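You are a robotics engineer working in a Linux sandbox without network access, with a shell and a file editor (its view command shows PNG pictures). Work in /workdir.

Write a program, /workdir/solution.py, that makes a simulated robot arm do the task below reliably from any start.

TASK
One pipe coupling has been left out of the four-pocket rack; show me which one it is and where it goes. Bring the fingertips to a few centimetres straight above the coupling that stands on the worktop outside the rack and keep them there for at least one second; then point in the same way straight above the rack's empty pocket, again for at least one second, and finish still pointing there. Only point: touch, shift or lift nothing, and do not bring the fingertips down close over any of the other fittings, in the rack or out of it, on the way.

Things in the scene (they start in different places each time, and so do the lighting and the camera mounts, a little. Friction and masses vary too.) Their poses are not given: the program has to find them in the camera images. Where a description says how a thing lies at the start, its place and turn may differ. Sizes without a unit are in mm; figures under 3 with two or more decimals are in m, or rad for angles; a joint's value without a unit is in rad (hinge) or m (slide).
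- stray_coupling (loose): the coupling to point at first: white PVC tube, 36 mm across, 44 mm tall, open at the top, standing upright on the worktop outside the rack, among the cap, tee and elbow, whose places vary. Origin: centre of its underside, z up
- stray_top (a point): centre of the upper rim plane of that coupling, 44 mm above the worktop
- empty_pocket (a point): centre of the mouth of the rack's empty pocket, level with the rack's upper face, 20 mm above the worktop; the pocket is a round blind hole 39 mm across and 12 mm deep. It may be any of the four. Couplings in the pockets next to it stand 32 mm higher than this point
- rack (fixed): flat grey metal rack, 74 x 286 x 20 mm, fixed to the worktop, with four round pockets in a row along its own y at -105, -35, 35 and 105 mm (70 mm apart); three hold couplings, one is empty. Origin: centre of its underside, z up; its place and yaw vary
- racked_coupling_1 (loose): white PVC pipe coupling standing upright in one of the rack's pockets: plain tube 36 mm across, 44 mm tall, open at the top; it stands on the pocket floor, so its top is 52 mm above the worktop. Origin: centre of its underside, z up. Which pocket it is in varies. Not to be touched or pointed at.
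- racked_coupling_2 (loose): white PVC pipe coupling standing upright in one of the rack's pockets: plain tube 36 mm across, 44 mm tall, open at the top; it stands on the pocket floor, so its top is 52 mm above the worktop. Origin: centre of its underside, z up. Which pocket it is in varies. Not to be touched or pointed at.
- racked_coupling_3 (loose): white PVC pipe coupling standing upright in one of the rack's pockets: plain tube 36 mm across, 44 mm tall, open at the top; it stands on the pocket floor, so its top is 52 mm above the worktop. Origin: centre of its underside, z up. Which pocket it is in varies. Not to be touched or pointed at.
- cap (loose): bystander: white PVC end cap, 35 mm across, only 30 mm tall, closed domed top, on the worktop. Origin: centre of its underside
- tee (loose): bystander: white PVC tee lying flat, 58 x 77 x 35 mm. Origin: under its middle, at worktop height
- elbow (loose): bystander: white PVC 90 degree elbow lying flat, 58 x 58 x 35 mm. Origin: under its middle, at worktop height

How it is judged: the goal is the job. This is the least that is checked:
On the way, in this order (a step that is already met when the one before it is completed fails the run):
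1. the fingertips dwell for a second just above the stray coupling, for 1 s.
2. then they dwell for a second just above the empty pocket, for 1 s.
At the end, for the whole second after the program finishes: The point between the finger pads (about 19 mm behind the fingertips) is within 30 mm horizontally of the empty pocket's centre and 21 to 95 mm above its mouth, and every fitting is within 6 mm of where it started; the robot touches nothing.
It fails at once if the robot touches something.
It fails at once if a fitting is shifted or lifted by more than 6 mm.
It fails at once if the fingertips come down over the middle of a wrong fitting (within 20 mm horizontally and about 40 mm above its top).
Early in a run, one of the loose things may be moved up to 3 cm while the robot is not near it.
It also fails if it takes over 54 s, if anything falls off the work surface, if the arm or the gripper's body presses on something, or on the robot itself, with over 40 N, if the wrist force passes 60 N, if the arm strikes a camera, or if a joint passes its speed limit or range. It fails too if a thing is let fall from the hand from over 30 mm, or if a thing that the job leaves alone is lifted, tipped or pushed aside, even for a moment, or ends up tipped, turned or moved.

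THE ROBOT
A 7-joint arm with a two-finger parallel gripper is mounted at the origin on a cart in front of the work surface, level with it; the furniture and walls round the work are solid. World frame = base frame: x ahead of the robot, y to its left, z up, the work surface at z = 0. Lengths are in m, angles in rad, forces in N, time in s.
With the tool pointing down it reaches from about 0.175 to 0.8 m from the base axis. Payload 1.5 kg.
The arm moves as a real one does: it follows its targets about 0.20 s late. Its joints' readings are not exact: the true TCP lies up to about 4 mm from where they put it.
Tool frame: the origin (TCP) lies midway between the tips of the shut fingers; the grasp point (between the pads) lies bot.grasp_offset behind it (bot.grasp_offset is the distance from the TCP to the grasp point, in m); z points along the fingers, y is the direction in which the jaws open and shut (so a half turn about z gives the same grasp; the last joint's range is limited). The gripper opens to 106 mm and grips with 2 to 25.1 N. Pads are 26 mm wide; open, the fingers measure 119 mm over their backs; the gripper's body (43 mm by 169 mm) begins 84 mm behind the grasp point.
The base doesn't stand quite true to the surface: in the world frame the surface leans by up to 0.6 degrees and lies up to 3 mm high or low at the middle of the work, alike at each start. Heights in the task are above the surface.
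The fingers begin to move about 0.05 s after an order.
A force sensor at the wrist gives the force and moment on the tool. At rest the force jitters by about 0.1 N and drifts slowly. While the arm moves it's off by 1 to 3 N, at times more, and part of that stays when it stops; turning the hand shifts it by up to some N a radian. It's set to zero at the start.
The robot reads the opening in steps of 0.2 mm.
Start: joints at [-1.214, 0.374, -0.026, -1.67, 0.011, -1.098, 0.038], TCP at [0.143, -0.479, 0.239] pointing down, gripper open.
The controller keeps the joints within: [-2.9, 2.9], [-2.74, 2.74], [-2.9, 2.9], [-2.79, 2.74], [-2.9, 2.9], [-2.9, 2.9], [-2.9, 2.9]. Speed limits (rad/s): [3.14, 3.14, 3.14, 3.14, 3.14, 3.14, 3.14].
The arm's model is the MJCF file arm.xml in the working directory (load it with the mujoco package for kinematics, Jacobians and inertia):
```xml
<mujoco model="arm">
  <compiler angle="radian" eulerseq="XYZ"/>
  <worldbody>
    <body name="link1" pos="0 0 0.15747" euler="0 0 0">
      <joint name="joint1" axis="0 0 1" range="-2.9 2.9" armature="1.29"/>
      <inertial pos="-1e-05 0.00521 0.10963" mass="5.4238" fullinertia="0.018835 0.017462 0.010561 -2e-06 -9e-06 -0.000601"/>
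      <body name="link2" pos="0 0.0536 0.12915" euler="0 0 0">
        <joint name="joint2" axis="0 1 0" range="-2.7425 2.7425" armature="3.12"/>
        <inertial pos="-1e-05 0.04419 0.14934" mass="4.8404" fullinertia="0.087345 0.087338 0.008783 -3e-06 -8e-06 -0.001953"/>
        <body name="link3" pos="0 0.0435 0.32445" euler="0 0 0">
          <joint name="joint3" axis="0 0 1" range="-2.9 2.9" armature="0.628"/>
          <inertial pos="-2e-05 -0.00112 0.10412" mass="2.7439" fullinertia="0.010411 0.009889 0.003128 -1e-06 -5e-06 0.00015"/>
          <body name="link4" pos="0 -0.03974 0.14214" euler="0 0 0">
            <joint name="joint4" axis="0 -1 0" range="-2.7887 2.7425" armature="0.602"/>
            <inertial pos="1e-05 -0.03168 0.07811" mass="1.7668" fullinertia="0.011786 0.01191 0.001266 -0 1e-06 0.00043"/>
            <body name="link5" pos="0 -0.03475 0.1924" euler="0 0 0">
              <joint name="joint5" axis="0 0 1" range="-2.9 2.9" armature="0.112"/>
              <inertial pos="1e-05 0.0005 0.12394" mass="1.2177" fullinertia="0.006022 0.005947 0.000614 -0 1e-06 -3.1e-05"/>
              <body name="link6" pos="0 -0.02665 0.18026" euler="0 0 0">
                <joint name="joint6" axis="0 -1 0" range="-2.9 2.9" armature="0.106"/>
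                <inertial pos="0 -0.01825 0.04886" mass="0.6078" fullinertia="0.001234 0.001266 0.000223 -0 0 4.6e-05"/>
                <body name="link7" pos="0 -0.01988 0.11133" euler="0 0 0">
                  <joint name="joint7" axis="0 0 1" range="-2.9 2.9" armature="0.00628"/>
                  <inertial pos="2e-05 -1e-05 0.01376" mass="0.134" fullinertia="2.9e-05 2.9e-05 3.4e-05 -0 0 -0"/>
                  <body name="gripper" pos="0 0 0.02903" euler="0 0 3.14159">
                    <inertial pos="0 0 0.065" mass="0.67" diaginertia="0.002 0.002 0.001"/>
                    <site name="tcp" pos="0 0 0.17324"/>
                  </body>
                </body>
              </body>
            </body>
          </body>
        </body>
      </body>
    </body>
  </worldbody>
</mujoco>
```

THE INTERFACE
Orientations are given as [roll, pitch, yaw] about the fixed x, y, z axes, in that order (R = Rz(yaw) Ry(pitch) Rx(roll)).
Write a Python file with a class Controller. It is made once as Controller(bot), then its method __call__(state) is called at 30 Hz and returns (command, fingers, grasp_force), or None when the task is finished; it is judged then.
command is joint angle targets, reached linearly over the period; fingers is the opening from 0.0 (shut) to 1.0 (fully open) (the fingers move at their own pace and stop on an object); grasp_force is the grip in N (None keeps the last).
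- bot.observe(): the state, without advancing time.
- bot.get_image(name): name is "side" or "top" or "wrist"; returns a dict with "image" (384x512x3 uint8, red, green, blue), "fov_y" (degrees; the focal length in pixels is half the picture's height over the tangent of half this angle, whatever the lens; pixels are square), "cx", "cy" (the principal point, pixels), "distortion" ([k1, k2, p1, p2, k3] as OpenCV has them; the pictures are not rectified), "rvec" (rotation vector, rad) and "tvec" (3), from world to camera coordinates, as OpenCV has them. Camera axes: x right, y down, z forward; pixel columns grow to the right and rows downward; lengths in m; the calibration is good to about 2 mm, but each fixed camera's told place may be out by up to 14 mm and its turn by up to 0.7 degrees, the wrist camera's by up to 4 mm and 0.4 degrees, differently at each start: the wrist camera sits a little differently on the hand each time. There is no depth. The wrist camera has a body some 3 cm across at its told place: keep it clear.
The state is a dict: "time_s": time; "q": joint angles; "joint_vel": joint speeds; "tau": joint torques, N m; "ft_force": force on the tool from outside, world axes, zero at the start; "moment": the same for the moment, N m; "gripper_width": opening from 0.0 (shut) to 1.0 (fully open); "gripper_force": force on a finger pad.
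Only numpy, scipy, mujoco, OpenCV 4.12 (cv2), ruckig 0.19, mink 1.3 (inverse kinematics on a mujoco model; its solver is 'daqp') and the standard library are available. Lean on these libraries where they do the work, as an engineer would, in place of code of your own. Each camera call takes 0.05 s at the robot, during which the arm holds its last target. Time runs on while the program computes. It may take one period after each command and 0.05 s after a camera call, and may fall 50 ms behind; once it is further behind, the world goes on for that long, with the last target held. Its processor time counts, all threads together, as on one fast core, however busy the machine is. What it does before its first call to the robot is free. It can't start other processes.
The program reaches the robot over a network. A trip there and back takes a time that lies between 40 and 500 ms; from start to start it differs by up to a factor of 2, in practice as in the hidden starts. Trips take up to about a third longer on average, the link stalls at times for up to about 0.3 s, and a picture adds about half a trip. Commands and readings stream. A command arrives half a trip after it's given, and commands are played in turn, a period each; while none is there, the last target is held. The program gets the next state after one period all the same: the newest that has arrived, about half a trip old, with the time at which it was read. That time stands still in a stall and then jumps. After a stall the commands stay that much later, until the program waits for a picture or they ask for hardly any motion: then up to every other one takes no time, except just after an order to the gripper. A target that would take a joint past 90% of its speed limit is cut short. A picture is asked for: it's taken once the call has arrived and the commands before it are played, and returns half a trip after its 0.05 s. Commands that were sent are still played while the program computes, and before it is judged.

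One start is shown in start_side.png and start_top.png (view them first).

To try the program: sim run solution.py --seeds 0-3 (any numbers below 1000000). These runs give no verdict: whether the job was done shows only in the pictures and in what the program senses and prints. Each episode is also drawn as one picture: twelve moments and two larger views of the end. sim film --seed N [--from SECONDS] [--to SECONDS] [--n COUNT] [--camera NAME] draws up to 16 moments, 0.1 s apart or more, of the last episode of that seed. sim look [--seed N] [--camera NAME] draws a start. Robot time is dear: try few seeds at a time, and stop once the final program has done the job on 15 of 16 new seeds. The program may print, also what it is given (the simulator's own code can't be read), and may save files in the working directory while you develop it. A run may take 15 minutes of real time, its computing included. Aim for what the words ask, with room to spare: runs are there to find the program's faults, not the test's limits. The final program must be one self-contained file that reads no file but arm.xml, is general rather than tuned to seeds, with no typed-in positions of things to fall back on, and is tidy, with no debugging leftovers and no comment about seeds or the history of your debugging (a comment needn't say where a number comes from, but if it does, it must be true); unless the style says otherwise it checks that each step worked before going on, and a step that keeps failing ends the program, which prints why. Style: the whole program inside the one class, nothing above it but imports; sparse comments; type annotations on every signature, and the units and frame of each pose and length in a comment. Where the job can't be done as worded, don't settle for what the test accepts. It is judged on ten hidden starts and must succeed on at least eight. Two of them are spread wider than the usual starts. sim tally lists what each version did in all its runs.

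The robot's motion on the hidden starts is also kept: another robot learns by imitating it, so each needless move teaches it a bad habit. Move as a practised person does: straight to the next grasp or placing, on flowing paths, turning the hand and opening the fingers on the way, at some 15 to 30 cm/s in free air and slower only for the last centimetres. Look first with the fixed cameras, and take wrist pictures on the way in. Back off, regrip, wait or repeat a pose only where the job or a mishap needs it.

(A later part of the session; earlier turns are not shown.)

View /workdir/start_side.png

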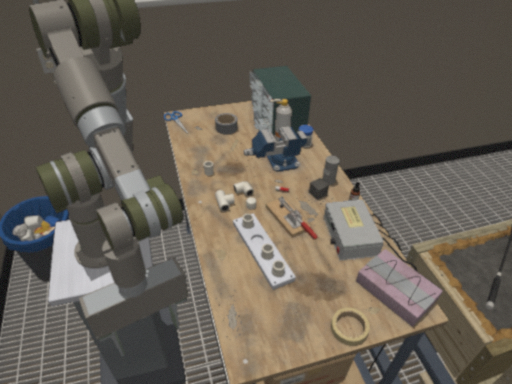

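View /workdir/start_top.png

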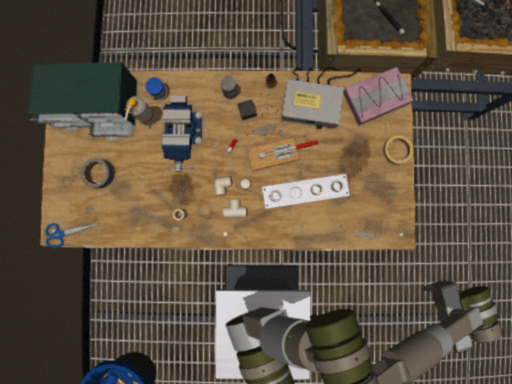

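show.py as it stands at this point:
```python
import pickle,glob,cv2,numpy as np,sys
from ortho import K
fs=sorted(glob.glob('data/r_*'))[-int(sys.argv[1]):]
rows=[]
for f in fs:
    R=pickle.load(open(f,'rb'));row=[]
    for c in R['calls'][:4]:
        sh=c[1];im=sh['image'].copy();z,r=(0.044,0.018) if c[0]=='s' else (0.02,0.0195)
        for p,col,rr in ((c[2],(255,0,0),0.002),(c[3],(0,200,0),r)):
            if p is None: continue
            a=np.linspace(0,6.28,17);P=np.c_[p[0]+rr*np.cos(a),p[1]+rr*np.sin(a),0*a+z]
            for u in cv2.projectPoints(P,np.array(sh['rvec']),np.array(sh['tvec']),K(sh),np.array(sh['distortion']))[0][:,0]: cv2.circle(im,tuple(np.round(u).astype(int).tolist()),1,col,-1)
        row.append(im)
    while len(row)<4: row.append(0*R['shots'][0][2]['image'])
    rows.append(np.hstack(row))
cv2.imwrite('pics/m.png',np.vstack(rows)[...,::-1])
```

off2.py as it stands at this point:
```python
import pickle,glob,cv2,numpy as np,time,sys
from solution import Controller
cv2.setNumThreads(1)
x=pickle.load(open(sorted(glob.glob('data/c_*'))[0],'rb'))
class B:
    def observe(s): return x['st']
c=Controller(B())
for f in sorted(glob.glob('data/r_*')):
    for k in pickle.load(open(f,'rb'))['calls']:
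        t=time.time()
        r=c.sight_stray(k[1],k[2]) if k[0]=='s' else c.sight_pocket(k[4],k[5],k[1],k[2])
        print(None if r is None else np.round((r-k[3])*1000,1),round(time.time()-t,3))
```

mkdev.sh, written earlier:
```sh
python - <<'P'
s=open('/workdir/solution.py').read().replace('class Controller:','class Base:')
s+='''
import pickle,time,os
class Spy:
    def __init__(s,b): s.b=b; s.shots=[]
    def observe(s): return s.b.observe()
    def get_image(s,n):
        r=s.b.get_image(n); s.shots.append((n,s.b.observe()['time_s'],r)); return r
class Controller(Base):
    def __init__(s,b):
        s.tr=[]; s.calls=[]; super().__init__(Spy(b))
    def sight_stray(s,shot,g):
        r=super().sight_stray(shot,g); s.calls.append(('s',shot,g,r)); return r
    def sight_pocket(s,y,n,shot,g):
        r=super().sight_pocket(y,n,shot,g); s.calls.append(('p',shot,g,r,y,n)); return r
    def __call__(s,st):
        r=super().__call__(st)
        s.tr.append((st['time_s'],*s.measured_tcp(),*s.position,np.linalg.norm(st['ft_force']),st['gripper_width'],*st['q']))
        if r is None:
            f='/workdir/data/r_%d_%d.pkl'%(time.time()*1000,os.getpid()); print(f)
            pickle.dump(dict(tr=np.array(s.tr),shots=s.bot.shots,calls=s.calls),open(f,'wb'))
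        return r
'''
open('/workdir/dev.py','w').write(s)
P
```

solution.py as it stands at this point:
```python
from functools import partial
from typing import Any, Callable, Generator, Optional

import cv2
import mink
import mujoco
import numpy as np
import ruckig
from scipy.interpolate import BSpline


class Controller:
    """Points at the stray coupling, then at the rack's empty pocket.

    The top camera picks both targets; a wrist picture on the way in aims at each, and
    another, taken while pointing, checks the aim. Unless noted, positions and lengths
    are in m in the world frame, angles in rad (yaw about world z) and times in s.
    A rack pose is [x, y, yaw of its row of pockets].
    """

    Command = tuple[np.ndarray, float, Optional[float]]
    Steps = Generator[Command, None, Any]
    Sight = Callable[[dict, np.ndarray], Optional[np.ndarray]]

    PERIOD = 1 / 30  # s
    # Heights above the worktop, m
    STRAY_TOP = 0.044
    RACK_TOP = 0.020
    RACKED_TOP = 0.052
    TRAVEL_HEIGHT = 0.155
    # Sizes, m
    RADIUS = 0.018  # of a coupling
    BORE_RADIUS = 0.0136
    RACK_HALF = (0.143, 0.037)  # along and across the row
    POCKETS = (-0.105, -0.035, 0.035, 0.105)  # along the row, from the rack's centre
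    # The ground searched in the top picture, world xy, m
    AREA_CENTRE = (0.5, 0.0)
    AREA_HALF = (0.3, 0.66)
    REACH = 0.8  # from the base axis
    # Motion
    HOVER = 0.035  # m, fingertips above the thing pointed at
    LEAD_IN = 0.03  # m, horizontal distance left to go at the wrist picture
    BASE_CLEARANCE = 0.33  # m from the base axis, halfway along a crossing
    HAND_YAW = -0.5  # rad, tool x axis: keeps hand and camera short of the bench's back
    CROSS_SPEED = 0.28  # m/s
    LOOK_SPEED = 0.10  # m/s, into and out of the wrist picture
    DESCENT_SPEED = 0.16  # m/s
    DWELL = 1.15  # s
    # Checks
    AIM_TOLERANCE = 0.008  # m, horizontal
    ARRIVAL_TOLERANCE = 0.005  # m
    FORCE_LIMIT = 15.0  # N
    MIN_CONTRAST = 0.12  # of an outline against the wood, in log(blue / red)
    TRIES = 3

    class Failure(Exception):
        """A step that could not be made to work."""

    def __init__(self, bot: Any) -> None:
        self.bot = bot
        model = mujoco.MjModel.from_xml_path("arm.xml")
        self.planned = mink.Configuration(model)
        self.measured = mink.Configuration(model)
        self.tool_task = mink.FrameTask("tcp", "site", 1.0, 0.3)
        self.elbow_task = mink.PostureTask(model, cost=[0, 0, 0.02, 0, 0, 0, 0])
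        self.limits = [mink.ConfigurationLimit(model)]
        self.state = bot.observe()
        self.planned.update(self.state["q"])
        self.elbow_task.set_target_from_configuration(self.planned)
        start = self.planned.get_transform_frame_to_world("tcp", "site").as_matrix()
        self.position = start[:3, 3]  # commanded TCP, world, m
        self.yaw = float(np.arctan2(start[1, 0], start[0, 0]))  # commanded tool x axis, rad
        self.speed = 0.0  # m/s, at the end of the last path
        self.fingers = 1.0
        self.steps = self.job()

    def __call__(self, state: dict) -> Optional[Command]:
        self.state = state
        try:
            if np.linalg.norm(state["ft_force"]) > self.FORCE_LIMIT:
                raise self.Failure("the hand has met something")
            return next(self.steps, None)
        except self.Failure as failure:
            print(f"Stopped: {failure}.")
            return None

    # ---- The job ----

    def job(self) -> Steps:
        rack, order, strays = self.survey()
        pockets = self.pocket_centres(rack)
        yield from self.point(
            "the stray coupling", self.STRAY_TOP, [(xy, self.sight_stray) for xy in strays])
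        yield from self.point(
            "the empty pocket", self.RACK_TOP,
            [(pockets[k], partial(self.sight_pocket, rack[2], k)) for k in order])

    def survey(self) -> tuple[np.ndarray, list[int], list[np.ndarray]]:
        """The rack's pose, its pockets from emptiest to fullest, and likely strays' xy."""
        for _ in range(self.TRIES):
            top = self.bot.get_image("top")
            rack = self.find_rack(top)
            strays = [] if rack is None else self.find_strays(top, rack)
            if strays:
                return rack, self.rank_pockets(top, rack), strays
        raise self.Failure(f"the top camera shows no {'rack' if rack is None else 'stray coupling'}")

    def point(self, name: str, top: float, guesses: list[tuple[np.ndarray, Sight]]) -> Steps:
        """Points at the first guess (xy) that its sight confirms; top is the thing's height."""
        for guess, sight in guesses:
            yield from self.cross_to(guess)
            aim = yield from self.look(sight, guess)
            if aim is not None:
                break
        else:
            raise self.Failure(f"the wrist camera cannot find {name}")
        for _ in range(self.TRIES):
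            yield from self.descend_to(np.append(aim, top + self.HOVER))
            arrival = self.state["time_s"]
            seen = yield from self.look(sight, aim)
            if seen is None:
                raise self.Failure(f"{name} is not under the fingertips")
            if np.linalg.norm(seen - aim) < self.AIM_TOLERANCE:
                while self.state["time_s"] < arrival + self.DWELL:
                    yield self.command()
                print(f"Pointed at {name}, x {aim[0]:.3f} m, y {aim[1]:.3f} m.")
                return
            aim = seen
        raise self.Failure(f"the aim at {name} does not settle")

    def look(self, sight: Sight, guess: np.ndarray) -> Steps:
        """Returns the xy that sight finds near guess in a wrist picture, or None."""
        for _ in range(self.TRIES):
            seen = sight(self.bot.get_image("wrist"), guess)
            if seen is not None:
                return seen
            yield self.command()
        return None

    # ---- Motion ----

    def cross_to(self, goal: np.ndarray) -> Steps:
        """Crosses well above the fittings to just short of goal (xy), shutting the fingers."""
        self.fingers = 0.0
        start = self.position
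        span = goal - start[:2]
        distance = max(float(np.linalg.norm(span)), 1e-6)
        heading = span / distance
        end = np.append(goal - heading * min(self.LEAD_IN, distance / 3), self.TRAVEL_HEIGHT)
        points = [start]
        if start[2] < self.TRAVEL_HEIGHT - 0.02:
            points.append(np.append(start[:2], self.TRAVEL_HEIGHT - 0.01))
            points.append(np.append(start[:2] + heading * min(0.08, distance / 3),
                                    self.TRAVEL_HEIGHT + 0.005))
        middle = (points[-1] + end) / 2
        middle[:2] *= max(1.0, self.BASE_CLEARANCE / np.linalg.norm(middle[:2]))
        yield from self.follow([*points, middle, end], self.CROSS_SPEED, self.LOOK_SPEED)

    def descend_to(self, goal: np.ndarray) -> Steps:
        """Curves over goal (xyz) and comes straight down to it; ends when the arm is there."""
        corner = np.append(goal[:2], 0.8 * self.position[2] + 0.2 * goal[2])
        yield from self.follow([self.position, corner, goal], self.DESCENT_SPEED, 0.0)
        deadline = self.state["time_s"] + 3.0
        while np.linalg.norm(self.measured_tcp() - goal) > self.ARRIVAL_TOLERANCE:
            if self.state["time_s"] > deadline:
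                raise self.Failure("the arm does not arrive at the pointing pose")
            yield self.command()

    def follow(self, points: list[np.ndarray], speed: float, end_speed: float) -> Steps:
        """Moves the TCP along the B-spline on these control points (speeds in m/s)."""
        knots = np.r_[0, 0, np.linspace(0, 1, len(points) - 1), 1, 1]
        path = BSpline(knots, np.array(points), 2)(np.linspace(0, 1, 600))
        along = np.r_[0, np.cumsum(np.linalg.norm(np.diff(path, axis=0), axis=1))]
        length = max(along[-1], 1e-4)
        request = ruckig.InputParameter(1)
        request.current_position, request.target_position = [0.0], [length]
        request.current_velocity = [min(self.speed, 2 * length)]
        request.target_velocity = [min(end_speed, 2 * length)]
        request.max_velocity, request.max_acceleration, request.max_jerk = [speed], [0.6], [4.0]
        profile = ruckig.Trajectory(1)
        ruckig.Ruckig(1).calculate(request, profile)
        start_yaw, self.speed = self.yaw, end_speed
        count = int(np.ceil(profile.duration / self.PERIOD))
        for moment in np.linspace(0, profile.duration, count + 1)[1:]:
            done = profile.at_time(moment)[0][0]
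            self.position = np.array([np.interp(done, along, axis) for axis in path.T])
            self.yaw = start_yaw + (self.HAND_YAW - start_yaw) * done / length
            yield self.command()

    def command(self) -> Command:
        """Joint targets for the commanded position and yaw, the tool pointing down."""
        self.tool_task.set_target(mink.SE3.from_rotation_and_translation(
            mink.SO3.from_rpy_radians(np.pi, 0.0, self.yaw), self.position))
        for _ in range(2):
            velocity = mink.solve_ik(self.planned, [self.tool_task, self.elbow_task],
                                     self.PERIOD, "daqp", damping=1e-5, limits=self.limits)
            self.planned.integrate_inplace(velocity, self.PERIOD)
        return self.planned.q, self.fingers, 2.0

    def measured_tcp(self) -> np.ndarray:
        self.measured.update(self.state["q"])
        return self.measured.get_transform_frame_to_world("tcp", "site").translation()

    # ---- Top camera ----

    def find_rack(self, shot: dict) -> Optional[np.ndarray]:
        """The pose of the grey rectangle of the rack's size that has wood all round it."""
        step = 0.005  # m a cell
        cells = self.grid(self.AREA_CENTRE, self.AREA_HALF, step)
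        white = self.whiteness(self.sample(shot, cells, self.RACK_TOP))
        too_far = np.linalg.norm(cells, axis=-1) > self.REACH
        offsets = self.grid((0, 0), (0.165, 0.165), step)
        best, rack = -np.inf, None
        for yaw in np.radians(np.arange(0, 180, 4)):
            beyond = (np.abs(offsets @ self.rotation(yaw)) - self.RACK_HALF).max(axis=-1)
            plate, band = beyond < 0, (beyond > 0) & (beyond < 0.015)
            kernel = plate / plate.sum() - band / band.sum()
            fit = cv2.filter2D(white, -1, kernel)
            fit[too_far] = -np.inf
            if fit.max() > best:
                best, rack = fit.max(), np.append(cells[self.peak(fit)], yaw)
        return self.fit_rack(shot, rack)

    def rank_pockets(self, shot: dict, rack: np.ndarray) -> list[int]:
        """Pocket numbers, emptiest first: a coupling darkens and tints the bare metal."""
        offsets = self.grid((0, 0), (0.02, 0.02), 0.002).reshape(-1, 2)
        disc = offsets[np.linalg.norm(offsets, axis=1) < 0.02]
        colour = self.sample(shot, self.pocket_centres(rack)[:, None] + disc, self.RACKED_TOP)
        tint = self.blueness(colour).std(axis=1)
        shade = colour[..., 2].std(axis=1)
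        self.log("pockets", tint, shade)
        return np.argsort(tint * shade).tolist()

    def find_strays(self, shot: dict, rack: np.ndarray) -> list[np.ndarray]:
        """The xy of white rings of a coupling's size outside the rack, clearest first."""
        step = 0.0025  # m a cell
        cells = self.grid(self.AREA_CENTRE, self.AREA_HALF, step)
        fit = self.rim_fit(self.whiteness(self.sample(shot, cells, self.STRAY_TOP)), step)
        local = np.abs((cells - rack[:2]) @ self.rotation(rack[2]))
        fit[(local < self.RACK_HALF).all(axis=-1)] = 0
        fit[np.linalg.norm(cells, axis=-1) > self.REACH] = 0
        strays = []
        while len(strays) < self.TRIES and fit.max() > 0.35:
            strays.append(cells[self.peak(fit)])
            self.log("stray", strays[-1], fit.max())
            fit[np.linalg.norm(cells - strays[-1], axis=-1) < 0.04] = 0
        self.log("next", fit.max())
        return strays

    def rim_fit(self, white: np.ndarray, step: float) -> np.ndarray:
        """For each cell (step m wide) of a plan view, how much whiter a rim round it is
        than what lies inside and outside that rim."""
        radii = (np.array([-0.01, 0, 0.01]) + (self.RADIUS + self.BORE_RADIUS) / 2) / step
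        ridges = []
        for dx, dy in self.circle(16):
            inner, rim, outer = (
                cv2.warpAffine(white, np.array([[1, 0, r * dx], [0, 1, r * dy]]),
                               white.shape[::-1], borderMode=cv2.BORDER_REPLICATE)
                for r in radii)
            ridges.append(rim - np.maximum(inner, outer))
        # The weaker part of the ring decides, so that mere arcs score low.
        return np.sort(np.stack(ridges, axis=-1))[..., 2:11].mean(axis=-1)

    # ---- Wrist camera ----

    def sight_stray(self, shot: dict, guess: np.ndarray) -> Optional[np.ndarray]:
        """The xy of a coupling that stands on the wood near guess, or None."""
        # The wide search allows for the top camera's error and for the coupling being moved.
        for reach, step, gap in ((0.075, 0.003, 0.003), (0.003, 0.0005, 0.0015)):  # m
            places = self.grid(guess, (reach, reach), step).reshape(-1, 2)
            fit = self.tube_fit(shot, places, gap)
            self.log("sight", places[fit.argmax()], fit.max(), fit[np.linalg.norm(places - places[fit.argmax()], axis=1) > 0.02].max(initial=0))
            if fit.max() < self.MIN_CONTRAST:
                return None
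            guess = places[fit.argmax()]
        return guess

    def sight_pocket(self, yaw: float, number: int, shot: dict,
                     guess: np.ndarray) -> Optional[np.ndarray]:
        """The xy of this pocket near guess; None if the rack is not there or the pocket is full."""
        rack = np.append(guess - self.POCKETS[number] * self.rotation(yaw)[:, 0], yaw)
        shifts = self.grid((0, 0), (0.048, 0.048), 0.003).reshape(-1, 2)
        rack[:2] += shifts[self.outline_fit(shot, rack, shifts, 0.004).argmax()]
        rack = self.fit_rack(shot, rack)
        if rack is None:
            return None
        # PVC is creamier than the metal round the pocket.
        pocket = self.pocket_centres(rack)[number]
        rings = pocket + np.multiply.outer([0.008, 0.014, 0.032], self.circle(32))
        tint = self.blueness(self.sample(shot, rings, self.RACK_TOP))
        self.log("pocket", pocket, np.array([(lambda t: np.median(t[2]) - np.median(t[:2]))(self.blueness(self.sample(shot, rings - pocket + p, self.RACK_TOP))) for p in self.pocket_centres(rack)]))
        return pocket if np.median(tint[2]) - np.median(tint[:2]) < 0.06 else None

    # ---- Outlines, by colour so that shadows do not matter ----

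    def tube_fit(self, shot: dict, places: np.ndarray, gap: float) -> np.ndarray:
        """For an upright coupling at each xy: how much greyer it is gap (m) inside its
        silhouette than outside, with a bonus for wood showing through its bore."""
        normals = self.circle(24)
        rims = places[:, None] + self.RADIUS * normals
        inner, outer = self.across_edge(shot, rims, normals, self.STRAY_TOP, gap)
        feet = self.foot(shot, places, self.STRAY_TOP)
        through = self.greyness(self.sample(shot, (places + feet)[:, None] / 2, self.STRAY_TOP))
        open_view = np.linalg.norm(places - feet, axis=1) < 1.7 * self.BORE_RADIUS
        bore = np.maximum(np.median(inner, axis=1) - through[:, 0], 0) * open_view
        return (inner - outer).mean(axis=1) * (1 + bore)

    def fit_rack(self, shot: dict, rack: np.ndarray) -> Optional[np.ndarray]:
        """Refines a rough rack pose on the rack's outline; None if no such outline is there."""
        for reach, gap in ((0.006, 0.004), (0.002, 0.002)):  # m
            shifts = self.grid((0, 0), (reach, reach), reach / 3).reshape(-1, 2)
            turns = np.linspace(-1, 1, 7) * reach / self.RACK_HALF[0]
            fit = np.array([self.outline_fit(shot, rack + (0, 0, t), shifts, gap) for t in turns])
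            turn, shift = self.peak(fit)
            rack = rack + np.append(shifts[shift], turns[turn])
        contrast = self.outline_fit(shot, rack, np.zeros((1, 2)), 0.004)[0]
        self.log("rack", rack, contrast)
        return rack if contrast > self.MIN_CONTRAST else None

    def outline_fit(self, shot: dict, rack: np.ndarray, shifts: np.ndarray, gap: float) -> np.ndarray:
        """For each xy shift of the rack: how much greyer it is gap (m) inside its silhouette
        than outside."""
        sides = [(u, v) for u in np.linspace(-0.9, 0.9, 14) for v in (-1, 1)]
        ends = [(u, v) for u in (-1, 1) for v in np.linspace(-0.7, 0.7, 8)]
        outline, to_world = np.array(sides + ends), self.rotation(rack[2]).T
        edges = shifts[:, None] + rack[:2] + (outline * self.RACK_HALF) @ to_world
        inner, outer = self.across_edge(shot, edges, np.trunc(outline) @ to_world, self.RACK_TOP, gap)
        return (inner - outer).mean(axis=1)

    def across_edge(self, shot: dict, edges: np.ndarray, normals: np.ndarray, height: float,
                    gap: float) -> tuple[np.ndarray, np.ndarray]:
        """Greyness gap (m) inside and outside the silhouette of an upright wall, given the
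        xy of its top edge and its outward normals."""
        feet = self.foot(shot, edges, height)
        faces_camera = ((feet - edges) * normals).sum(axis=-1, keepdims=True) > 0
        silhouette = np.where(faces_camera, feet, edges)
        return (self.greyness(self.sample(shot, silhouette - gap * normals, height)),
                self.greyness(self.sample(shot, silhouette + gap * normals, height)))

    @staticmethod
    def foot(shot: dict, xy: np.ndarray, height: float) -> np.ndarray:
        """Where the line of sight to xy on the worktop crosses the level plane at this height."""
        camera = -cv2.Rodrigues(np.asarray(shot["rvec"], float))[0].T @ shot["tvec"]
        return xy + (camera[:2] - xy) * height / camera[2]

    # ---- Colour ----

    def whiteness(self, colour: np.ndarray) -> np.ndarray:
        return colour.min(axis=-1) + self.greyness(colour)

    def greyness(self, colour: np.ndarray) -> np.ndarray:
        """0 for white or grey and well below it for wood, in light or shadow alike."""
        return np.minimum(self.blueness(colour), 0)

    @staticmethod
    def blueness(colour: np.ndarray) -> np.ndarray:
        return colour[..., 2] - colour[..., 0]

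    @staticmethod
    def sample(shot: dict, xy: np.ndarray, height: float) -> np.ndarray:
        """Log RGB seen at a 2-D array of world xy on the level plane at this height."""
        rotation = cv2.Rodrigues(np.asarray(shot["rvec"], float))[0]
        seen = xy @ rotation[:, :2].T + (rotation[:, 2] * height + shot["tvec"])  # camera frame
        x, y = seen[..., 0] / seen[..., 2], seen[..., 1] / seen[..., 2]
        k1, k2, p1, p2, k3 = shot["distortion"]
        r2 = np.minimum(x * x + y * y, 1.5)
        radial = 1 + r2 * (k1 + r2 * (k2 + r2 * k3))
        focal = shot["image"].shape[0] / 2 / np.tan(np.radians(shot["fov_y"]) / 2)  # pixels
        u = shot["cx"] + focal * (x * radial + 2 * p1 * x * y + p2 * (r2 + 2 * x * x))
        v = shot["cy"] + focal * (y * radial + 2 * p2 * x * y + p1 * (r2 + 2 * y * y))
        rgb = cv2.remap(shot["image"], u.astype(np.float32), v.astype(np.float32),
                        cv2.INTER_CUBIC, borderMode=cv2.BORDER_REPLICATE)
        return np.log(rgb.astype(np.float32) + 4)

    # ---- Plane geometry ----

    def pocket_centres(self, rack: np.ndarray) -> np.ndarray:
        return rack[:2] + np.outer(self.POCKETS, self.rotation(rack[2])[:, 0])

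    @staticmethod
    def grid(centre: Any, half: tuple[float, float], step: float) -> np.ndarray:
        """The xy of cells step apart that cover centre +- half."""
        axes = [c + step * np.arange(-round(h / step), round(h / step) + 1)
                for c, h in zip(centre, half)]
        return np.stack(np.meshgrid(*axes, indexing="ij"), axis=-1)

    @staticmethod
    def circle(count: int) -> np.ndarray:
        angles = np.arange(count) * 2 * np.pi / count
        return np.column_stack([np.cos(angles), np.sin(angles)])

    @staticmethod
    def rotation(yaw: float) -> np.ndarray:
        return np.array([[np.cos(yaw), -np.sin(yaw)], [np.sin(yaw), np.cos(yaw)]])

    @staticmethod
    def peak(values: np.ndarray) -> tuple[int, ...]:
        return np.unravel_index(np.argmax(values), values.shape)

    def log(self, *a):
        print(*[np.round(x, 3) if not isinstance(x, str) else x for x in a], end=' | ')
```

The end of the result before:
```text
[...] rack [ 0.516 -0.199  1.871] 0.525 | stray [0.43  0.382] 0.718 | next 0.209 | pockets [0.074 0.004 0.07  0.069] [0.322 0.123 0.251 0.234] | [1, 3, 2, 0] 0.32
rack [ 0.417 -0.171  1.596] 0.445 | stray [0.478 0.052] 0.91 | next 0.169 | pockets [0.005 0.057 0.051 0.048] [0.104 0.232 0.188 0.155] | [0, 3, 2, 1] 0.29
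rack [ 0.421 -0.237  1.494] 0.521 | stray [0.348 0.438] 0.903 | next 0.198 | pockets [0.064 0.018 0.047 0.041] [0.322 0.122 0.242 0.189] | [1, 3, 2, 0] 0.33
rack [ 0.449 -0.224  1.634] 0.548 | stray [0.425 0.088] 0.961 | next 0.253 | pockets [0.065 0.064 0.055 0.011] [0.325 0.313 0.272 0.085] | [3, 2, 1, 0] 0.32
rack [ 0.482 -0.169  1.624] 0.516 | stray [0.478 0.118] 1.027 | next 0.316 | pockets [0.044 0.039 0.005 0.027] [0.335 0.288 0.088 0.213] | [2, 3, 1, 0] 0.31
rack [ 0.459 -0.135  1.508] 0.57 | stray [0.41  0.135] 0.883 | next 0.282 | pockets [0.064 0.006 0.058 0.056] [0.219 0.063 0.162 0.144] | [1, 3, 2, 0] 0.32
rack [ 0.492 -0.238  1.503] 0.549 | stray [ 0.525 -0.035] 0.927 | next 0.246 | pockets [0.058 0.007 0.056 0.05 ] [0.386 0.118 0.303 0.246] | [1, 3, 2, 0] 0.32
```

```bash
cd /workdir; python - <<'E'
s=open('solution.py').read()
s=s.replace('''        rack[:2] += shifts[self.outline_fit(shot, rack, shifts, 0.004).argmax()]
''','''        # The penalty keeps the guess along the row when neither end of the rack is in view.
        fit = self.outline_fit(shot, rack, shifts, 0.004) - 0.4 * np.linalg.norm(shifts, axis=1)
        rack[:2] += shifts[fit.argmax()]
''')
s=s.replace("and fit.max() > 0.35","and fit.max() > 0.25")
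open('solution.py','w').write(s)
E
sh mkdev.sh; sim run dev.py --seeds 8,11,12,15,19; python show.py 5
```

View /workdir/pics/m.png

```text
seed 8: ran (13.4 s, 0.2 s of it while the program computed)
  peaks (forces smoothed over 0.04 s; joint_speed as a share of its limit): {'wrist_N': 1.23, 'joint_speed': 0.28}
  printed:
    rack [ 0.521 -0.241  1.834] 0.579 | stray [0.425 0.385] 1.09 | next 0.191 | pockets [0.094 0.012 0.059 0.047] [0.371 0.075 0.252 0.196] | sight [0.419 0.394] 0.636 0.231 | sight [0.418 0.392] 0.557 0.0 | sight [0.418 0.392] 0.466 0.215 | sight [0.419 0.392] 0.457 0.0 | Pointed at the stray coupling, x 0.418 m, y 0.393 m.
    rack [ 0.518 -0.229  1.838] 0.63 | pocket [ 0.528 -0.262] [0.068 0.003 0.192 0.284] | rack [ 0.521 -0.229  1.838] 0.481 | pocket [ 0.531 -0.263] [0.072 0.008 0.199 0.238] | Pointed at the empty pocket, x 0.528 m, y -0.262 m.
    /workdir/data/r_1799217681854_1465.pkl
seed 11: ran (12.0 s, 0.17 s of it while the program computed)
  peaks (forces smoothed over 0.04 s; joint_speed as a share of its limit): {'wrist_N': 1.2, 'joint_speed': 0.27}
  printed:
    rack [ 0.339 -0.329  1.485] 0.463 | stray [0.438 0.22 ] 1.068 | next 0.227 | pockets [0.045 0.046 0.045 0.006] [0.266 0.237 0.221 0.132] | sight [0.446 0.223] 0.733 0.207 | sight [0.446 0.224] 0.565 0.0 | sight [0.45  0.224] 0.608 0.278 | sight [0.448 0.222] 0.578 0.0 | Pointed at the stray coupling, x 0.447 m, y 0.224 m.
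    rack [ 0.351 -0.325  1.494] 0.443 | pocket [ 0.359 -0.221] [0.127 0.125 0.102 0.003] | rack [ 0.351 -0.325  1.485] 0.419 | pocket [ 0.36 -0.22] [0.132 0.125 0.109 0.003] | Pointed at the empty pocket, x 0.359 m, y -0.221 m.
    /workdir/data/r_1799217680110_1461.pkl
seed 12: ran (12.27 s, 0.09 s of it while the program computed)
  peaks (forces smoothed over 0.04 s; joint_speed as a share of its limit): {'wrist_N': 1.18, 'joint_speed': 0.28}
  printed:
    rack [ 0.456 -0.118  1.55 ] 0.528 | stray [0.428 0.358] 0.734 | next 0.186 | pockets [0.024 0.02  0.003 0.014] [0.256 0.207 0.052 0.126] | sight [0.418 0.348] 0.545 0.209 | sight [0.418 0.35 ] 0.527 0.0 | sight [0.418 0.35 ] 0.439 0.196 | sight [0.419 0.35 ] 0.441 0.0 | Pointed at the stray coupling, x 0.418 m, y 0.349 m.
    rack [ 0.456 -0.127  1.569] 0.566 | pocket [ 0.456 -0.092] [0.142 0.113 0.    0.083] | rack [ 0.454 -0.127  1.569] 0.478 | pocket [ 0.454 -0.092] [ 0.148  0.066 -0.007  0.176] | Pointed at the empty pocket, x 0.456 m, y -0.092 m.
    /workdir/data/r_1799217679178_1463.pkl
seed 15: ran (13.34 s, 0.2 s of it while the program computed)
  peaks (forces smoothed over 0.04 s; joint_speed as a share of its limit): {'wrist_N': 1.15, 'joint_speed': 0.31}
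  printed:
    rack [ 0.421 -0.237  1.494] 0.521 | stray [0.348 0.438] 0.903 | next 0.198 | pockets [0.064 0.018 0.047 0.041] [0.322 0.122 0.242 0.189] | sight [0.344 0.434] 0.561 0.252 | sight [0.344 0.436] 0.46 0.0 | sight [0.348 0.433] 0.488 0.199 | sight [0.347 0.434] 0.49 0.0 | Pointed at the stray coupling, x 0.345 m, y 0.436 m.
    rack [ 0.421 -0.24   1.508] 0.518 | pocket [ 0.419 -0.275] [ 0.091 -0.01   0.025  0.117] | rack [ 0.42  -0.237  1.503] 0.406 | pocket [ 0.418 -0.272] [ 0.081 -0.002  0.108  0.108] | Pointed at the empty pocket, x 0.419 m, y -0.275 m.
    /workdir/data/r_1799217682465_1466.pkl
seed 19: ran (10.47 s, 0.15 s of it while the program computed)
  peaks (forces smoothed over 0.04 s; joint_speed as a share of its limit): {'wrist_N': 1.01, 'joint_speed': 0.21}
  printed:
    rack [ 0.492 -0.238  1.503] 0.549 | stray [ 0.525 -0.035] 0.927 | next 0.246 | pockets [0.058 0.007 0.056 0.05 ] [0.386 0.118 0.303 0.246] | sight [ 0.516 -0.047] 0.586 0.212 | sight [ 0.516 -0.045] 0.458 0.0 | sight [ 0.516 -0.048] 0.468 0.243 | sight [ 0.515 -0.048] 0.428 0.0 | Pointed at the stray coupling, x 0.516 m, y -0.045 m.
    rack [ 0.479 -0.253  1.513] 0.526 | pocket [ 0.477 -0.288] [ 0.171 -0.021  0.164  0.132] | rack [ 0.48  -0.252  1.503] 0.45 | pocket [ 0.477 -0.287] [0.136 0.011 0.161 0.175] | Pointed at the empty pocket, x 0.477 m, y -0.288 m.
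    /workdir/data/r_1799217692543_1495.pkl
seed 8 drawn, picture: /workdir/pics/film_28_8.png
seed 11 drawn, picture: /workdir/pics/film_28_11.png
seed 12 drawn, picture: /workdir/pics/film_28_12.png
seed 15 drawn, picture: /workdir/pics/film_28_15.png
seed 19 drawn, picture: /workdir/pics/film_28_19.png
5 run
```

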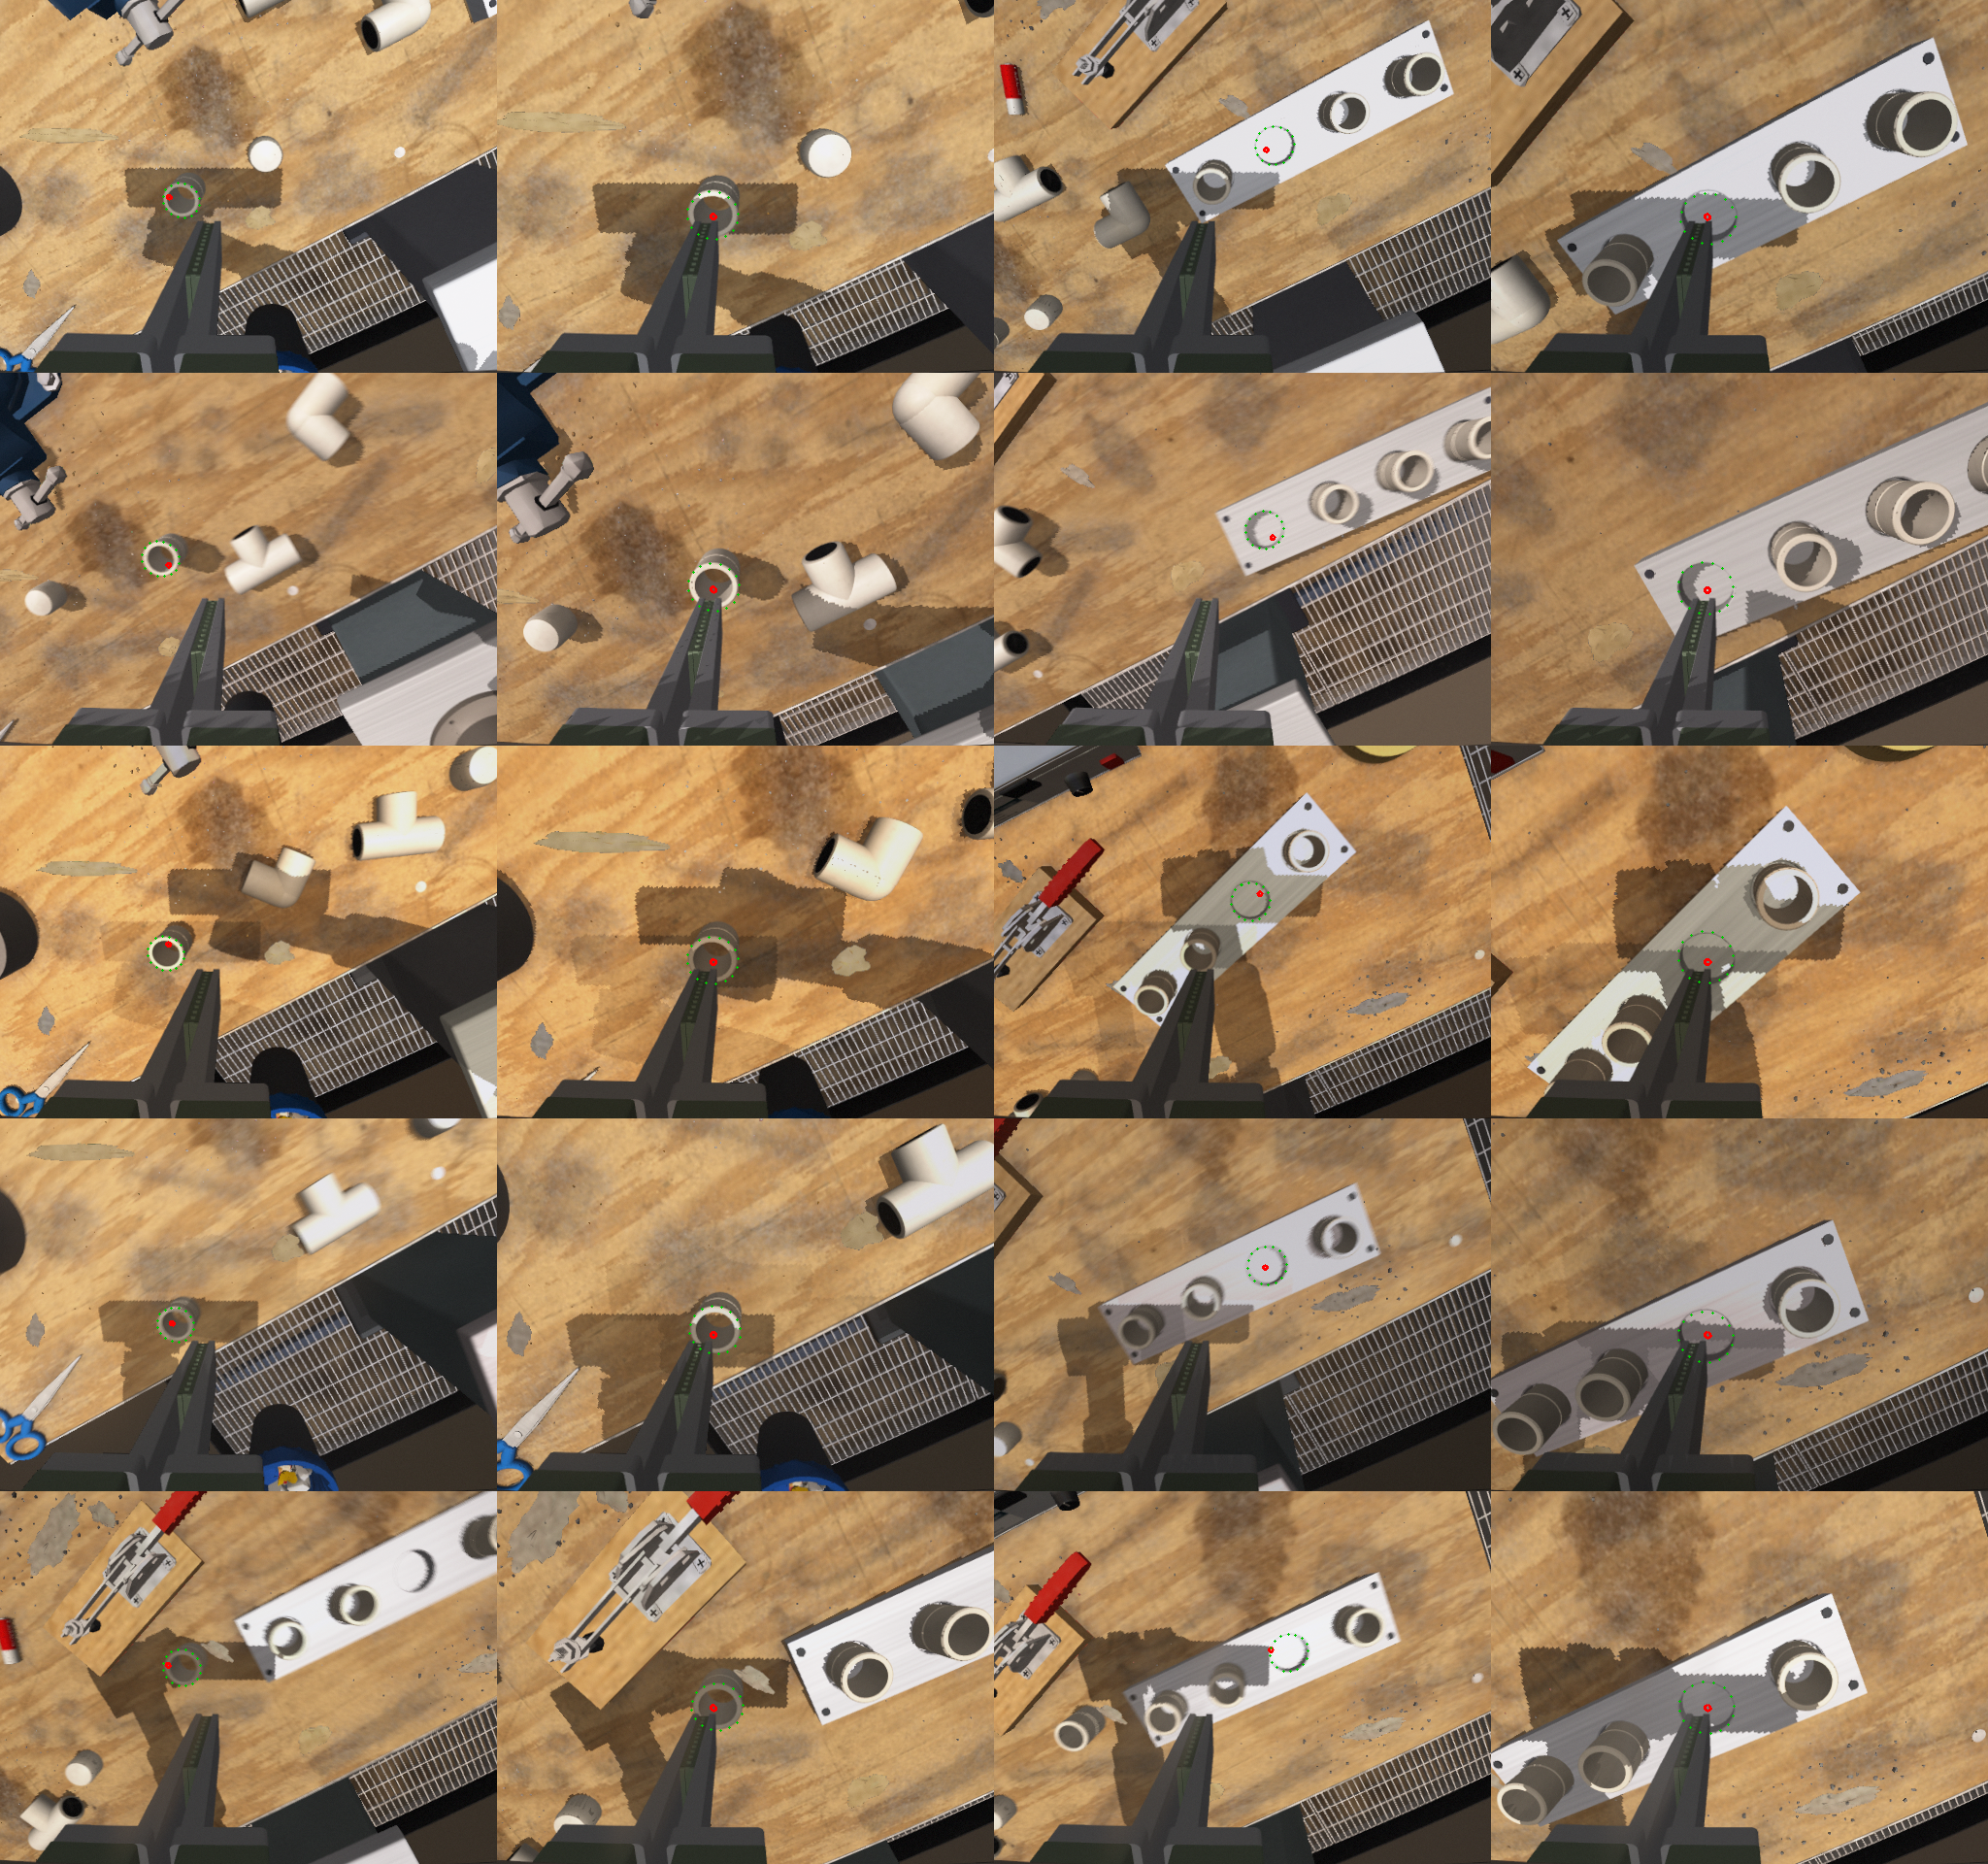

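```bash
cd /workdir; python - <<'E'
s=open('solution.py').read()
s=s.replace('''        return (inner - outer).mean(axis=1) * (1 + bore)
''','''        # Leaving out the best-matching part keeps fingertips and pipe ends from scoring.
        return np.sort(inner - outer)[:, 2:17].mean(axis=1) * (1 + bore)
''')
a=s.index("        # PVC is creamier"); b=s.index("    # ---- Outlines")
s=s[:a]+'''        # A coupling would be creamier than the metal round it, shaded parts included.
        pocket = self.pocket_centres(rack)[number]
        rings = pocket + np.multiply.outer([0.015, 0.031], self.circle(48))
        mouth, metal = self.blueness(self.sample(shot, rings, self.RACK_TOP))
        self.log("pocket", pocket, np.array([(lambda t: np.quantile(t[1], 0.3) - np.quantile(t[0], 0.6))(self.blueness(self.sample(shot, rings - pocket + p, self.RACK_TOP))) for p in self.pocket_centres(rack)]))
        return pocket if np.quantile(metal, 0.3) - np.quantile(mouth, 0.6) < 0.05 else None

'''+s[b:]
s=s.replace('''        end = np.append(goal - heading * min(self.LEAD_IN, distance / 3), self.TRAVEL_HEIGHT)
''','''        short = heading * min(self.LEAD_IN, distance / 3)
        short += self.STAND_BACK * self.rotation(self.HAND_YAW)[:, 0]
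        end = np.append(goal - short, self.TRAVEL_HEIGHT)
''')
s=s.replace("    BASE_CLEARANCE","    STAND_BACK = 0.015  # m along -tool x at that picture, so the fingers hide nothing\n    BASE_CLEARANCE",1)
s=s.replace("MIN_CONTRAST = 0.12","MIN_CONTRAST = 0.15")
open('solution.py','w').write(s)
E
python off2.py; cat > off3.py <<'E'
import pickle,glob,cv2,numpy as np,time,sys
from solution import Controller
Controller.log=lambda *a:None
x=pickle.load(open(sorted(glob.glob('data/c_*'))[0],'rb'))
class B:
    def observe(s): return x['st']
c=Controller(B());rng=np.random.default_rng(0)
for f in sorted(glob.glob('data/r_*')):
    o=[]
    for k in pickle.load(open(f,'rb'))['calls']:
        e=[]
        for d in c.circle(8):
            r=c.sight_stray(k[1],k[3]+d*0.065) if k[0]=='s' else c.sight_pocket(k[4]+rng.uniform(-.03,.03),k[5],k[1],k[3]+d*0.038)
            e.append(999 if r is None else np.linalg.norm(r-k[3])*1000)
        o.append(round(float(max(e)),1))
    print(o)
E
python off3.py
python - <<'E'
import pickle,glob,numpy as np
np.set_printoptions(precision=3,suppress=True,linewidth=150)
t=pickle.load(open(sorted(glob.glob('/workdir/data/r_*'))[-1],'rb'))['tr']
v=np.r_[0,np.linalg.norm(np.diff(t[:,1:4],axis=0),axis=1)/np.maximum(np.diff(t[:,0]),1e-3)]
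print(np.c_[t[:,:4],v][60:110:2])
E
```

```text
sight [0.459 0.044] 0.597 0.053 | sight [0.46  0.044] 0.568 0.0 | [0.5 0. ] 0.041
sight [0.462 0.044] 0.47 0.123 | sight [0.461 0.044] 0.464 0.0 | [-0.5  0.5] 0.031
rack [ 0.401 -0.179  1.602] 0.446 | pocket [ 0.405 -0.284] [0.    0.151 0.142 0.154] | [4. 1.] 0.034
rack [ 0.4   -0.179  1.597] 0.358 | pocket [ 0.403 -0.284] [-0.007  0.143  0.006  0.002] | [-0.9  4. ] 0.04
sight [0.459 0.17 ] 0.674 0.102 | sight [0.458 0.168] 0.661 0.0 | [-0.5  0. ] 0.03
sight [0.458 0.168] 0.616 0.131 | sight [0.459 0.168] 0.521 0.0 | [-0.5  0. ] 0.03
rack [ 0.454 -0.135  1.527] 0.531 | pocket [ 0.449 -0.24 ] [-0.004  0.161  0.159  0.164] | [3.3 1.6] 0.042
rack [ 0.454 -0.132  1.522] 0.405 | pocket [ 0.449 -0.237] [-0.005  0.15   0.114  0.022] | [2.5 3.9] 0.042
sight [0.459 0.248] 0.583 0.053 | sight [0.46  0.246] 0.497 0.0 | [ 0.  -0.5] 0.028
sight [0.46  0.247] 0.465 0.111 | sight [0.461 0.246] 0.452 0.0 | [-2.   1.5] 0.031
rack [ 0.38 -0.27  1.5 ] 0.422 | pocket [ 0.372 -0.375] [-0.003  0.105  0.115  0.107] | [ 4.6 -0.6] 0.036
rack [ 0.379 -0.271  1.495] 0.346 | pocket [ 0.371 -0.376] [-0.001  0.106  0.046 -0.006] | [ 3.1 -1.9] 0.043
sight [0.418 0.348] 0.5 0.115 | sight [0.418 0.35 ] 0.475 0.0 | [0. 0.] 0.036
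sight [0.418 0.35 ] 0.397 0.08 | sight [0.42  0.349] 0.387 0.0 | [ 1.  -0.5] 0.034
rack [ 0.456 -0.127  1.569] 0.566 | pocket [ 0.456 -0.092] [ 0.138  0.141 -0.     0.149] | [0. 0.] 0.02
rack [ 0.454 -0.127  1.569] 0.478 | pocket [ 0.454 -0.092] [ 0.142  0.149 -0.02   0.16 ] | [0. 0.] 0.031
sight [0.446 0.223] 0.697 0.1 | sight [0.446 0.224] 0.536 0.0 | [-0.5  0.5] 0.038
sight [0.45  0.224] 0.58 0.147 | sight [0.448 0.222] 0.526 0.0 | [0. 0.] 0.036
rack [ 0.351 -0.325  1.494] 0.443 | pocket [ 0.359 -0.221] [ 0.121  0.122  0.127 -0.   ] | [0. 0.] 0.025
rack [ 0.351 -0.325  1.485] 0.419 | pocket [ 0.36 -0.22] [ 0.126  0.117  0.122 -0.001] | [0. 0.] 0.036
sight [0.419 0.394] 0.592 0.131 | sight [0.418 0.392] 0.516 0.0 | [0.5 0. ] 0.033
sight [0.418 0.392] 0.404 0.093 | sight [0.42  0.392] 0.378 0.0 | [0.5 0. ] 0.031
rack [ 0.518 -0.229  1.838] 0.63 | pocket [ 0.528 -0.262] [ 0.379 -0.004  0.186  0.199] | [0. 0.] 0.033
rack [ 0.521 -0.229  1.838] 0.481 | pocket [ 0.531 -0.263] [ 0.194 -0.005  0.109  0.175] | [0. 0.] 0.031
sight [0.344 0.434] 0.535 0.151 | sight [0.344 0.436] 0.437 0.0 | [0. 0.] 0.025
sight [0.348 0.433] 0.49 0.077 | sight [0.347 0.434] 0.473 0.0 | [0. 0.] 0.026
rack [ 0.421 -0.24   1.508] 0.518 | pocket [ 0.419 -0.275] [ 0.17  -0.025  0.081  0.103] | [0. 0.] 0.034
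rack [ 0.42  -0.237  1.503] 0.406 | pocket [ 0.418 -0.272] [ 0.101 -0.012  0.093  0.015] | [0. 0.] 0.033
sight [ 0.516 -0.047] 0.595 0.093 | sight [ 0.516 -0.046] 0.46 0.0 | [-0.5 -0.5] 0.029
sight [ 0.516 -0.048] 0.429 0.094 | sight [ 0.515 -0.048] 0.373 0.0 | [0. 0.] 0.027
rack [ 0.479 -0.253  1.513] 0.526 | pocket [ 0.477 -0.288] [ 0.176 -0.025  0.145  0.098] | [0. 0.] 0.037
rack [ 0.48  -0.252  1.503] 0.45 | pocket [ 0.477 -0.287] [ 0.174 -0.001  0.148  0.066] | [0. 0.] 0.033
[0.7, 1.1, 3.5, 4.5]
[1.0, 0.7, 3.6, 3.1]
[0.7, 2.6, 5.2, 4.6]
[0.1, 1.2, 1.0, 1.2]
[0.8, 0.5, 0.9, 1.7]
[0.5, 0.5, 1.9, 1.2]
[0.1, 0.1, 0.5, 0.7]
[0.8, 0.1, 0.6, 0.8]
[[ 2.317  0.391 -0.191  0.182  0.278]
 [ 2.383  0.403 -0.177  0.18   0.278]
 [ 2.45   0.415 -0.163  0.177  0.279]
 [ 2.517  0.427 -0.149  0.174  0.278]
 [ 2.583  0.439 -0.135  0.171  0.279]
 [ 2.65   0.451 -0.121  0.168  0.278]
 [ 2.717  0.463 -0.108  0.166  0.263]
 [ 2.783  0.473 -0.095  0.163  0.241]
 [ 3.075  0.501 -0.061  0.156  0.069]
 [ 3.142  0.503 -0.06   0.155  0.029]
 [ 3.208  0.504 -0.059  0.155  0.018]
 [ 3.275  0.505 -0.058  0.154  0.029]
 [ 3.342  0.507 -0.056  0.151  0.073]
 [ 3.408  0.51  -0.054  0.146  0.105]
 [ 3.467  0.512 -0.052  0.14   0.124]
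 [ 3.542  0.514 -0.049  0.13   0.144]
 [ 3.608  0.515 -0.048  0.12   0.155]
 [ 3.675  0.515 -0.047  0.11   0.148]
 [ 3.742  0.516 -0.046  0.1    0.137]
 [ 3.808  0.516 -0.045  0.092  0.112]
 [ 3.875  0.516 -0.045  0.087  0.079]
 [ 3.942  0.516 -0.045  0.083  0.046]
 [ 4.25   0.516 -0.045  0.08   0.003]
 [ 4.317  0.516 -0.045  0.079  0.003]
 [ 4.383  0.516 -0.045  0.079  0.002]]
```

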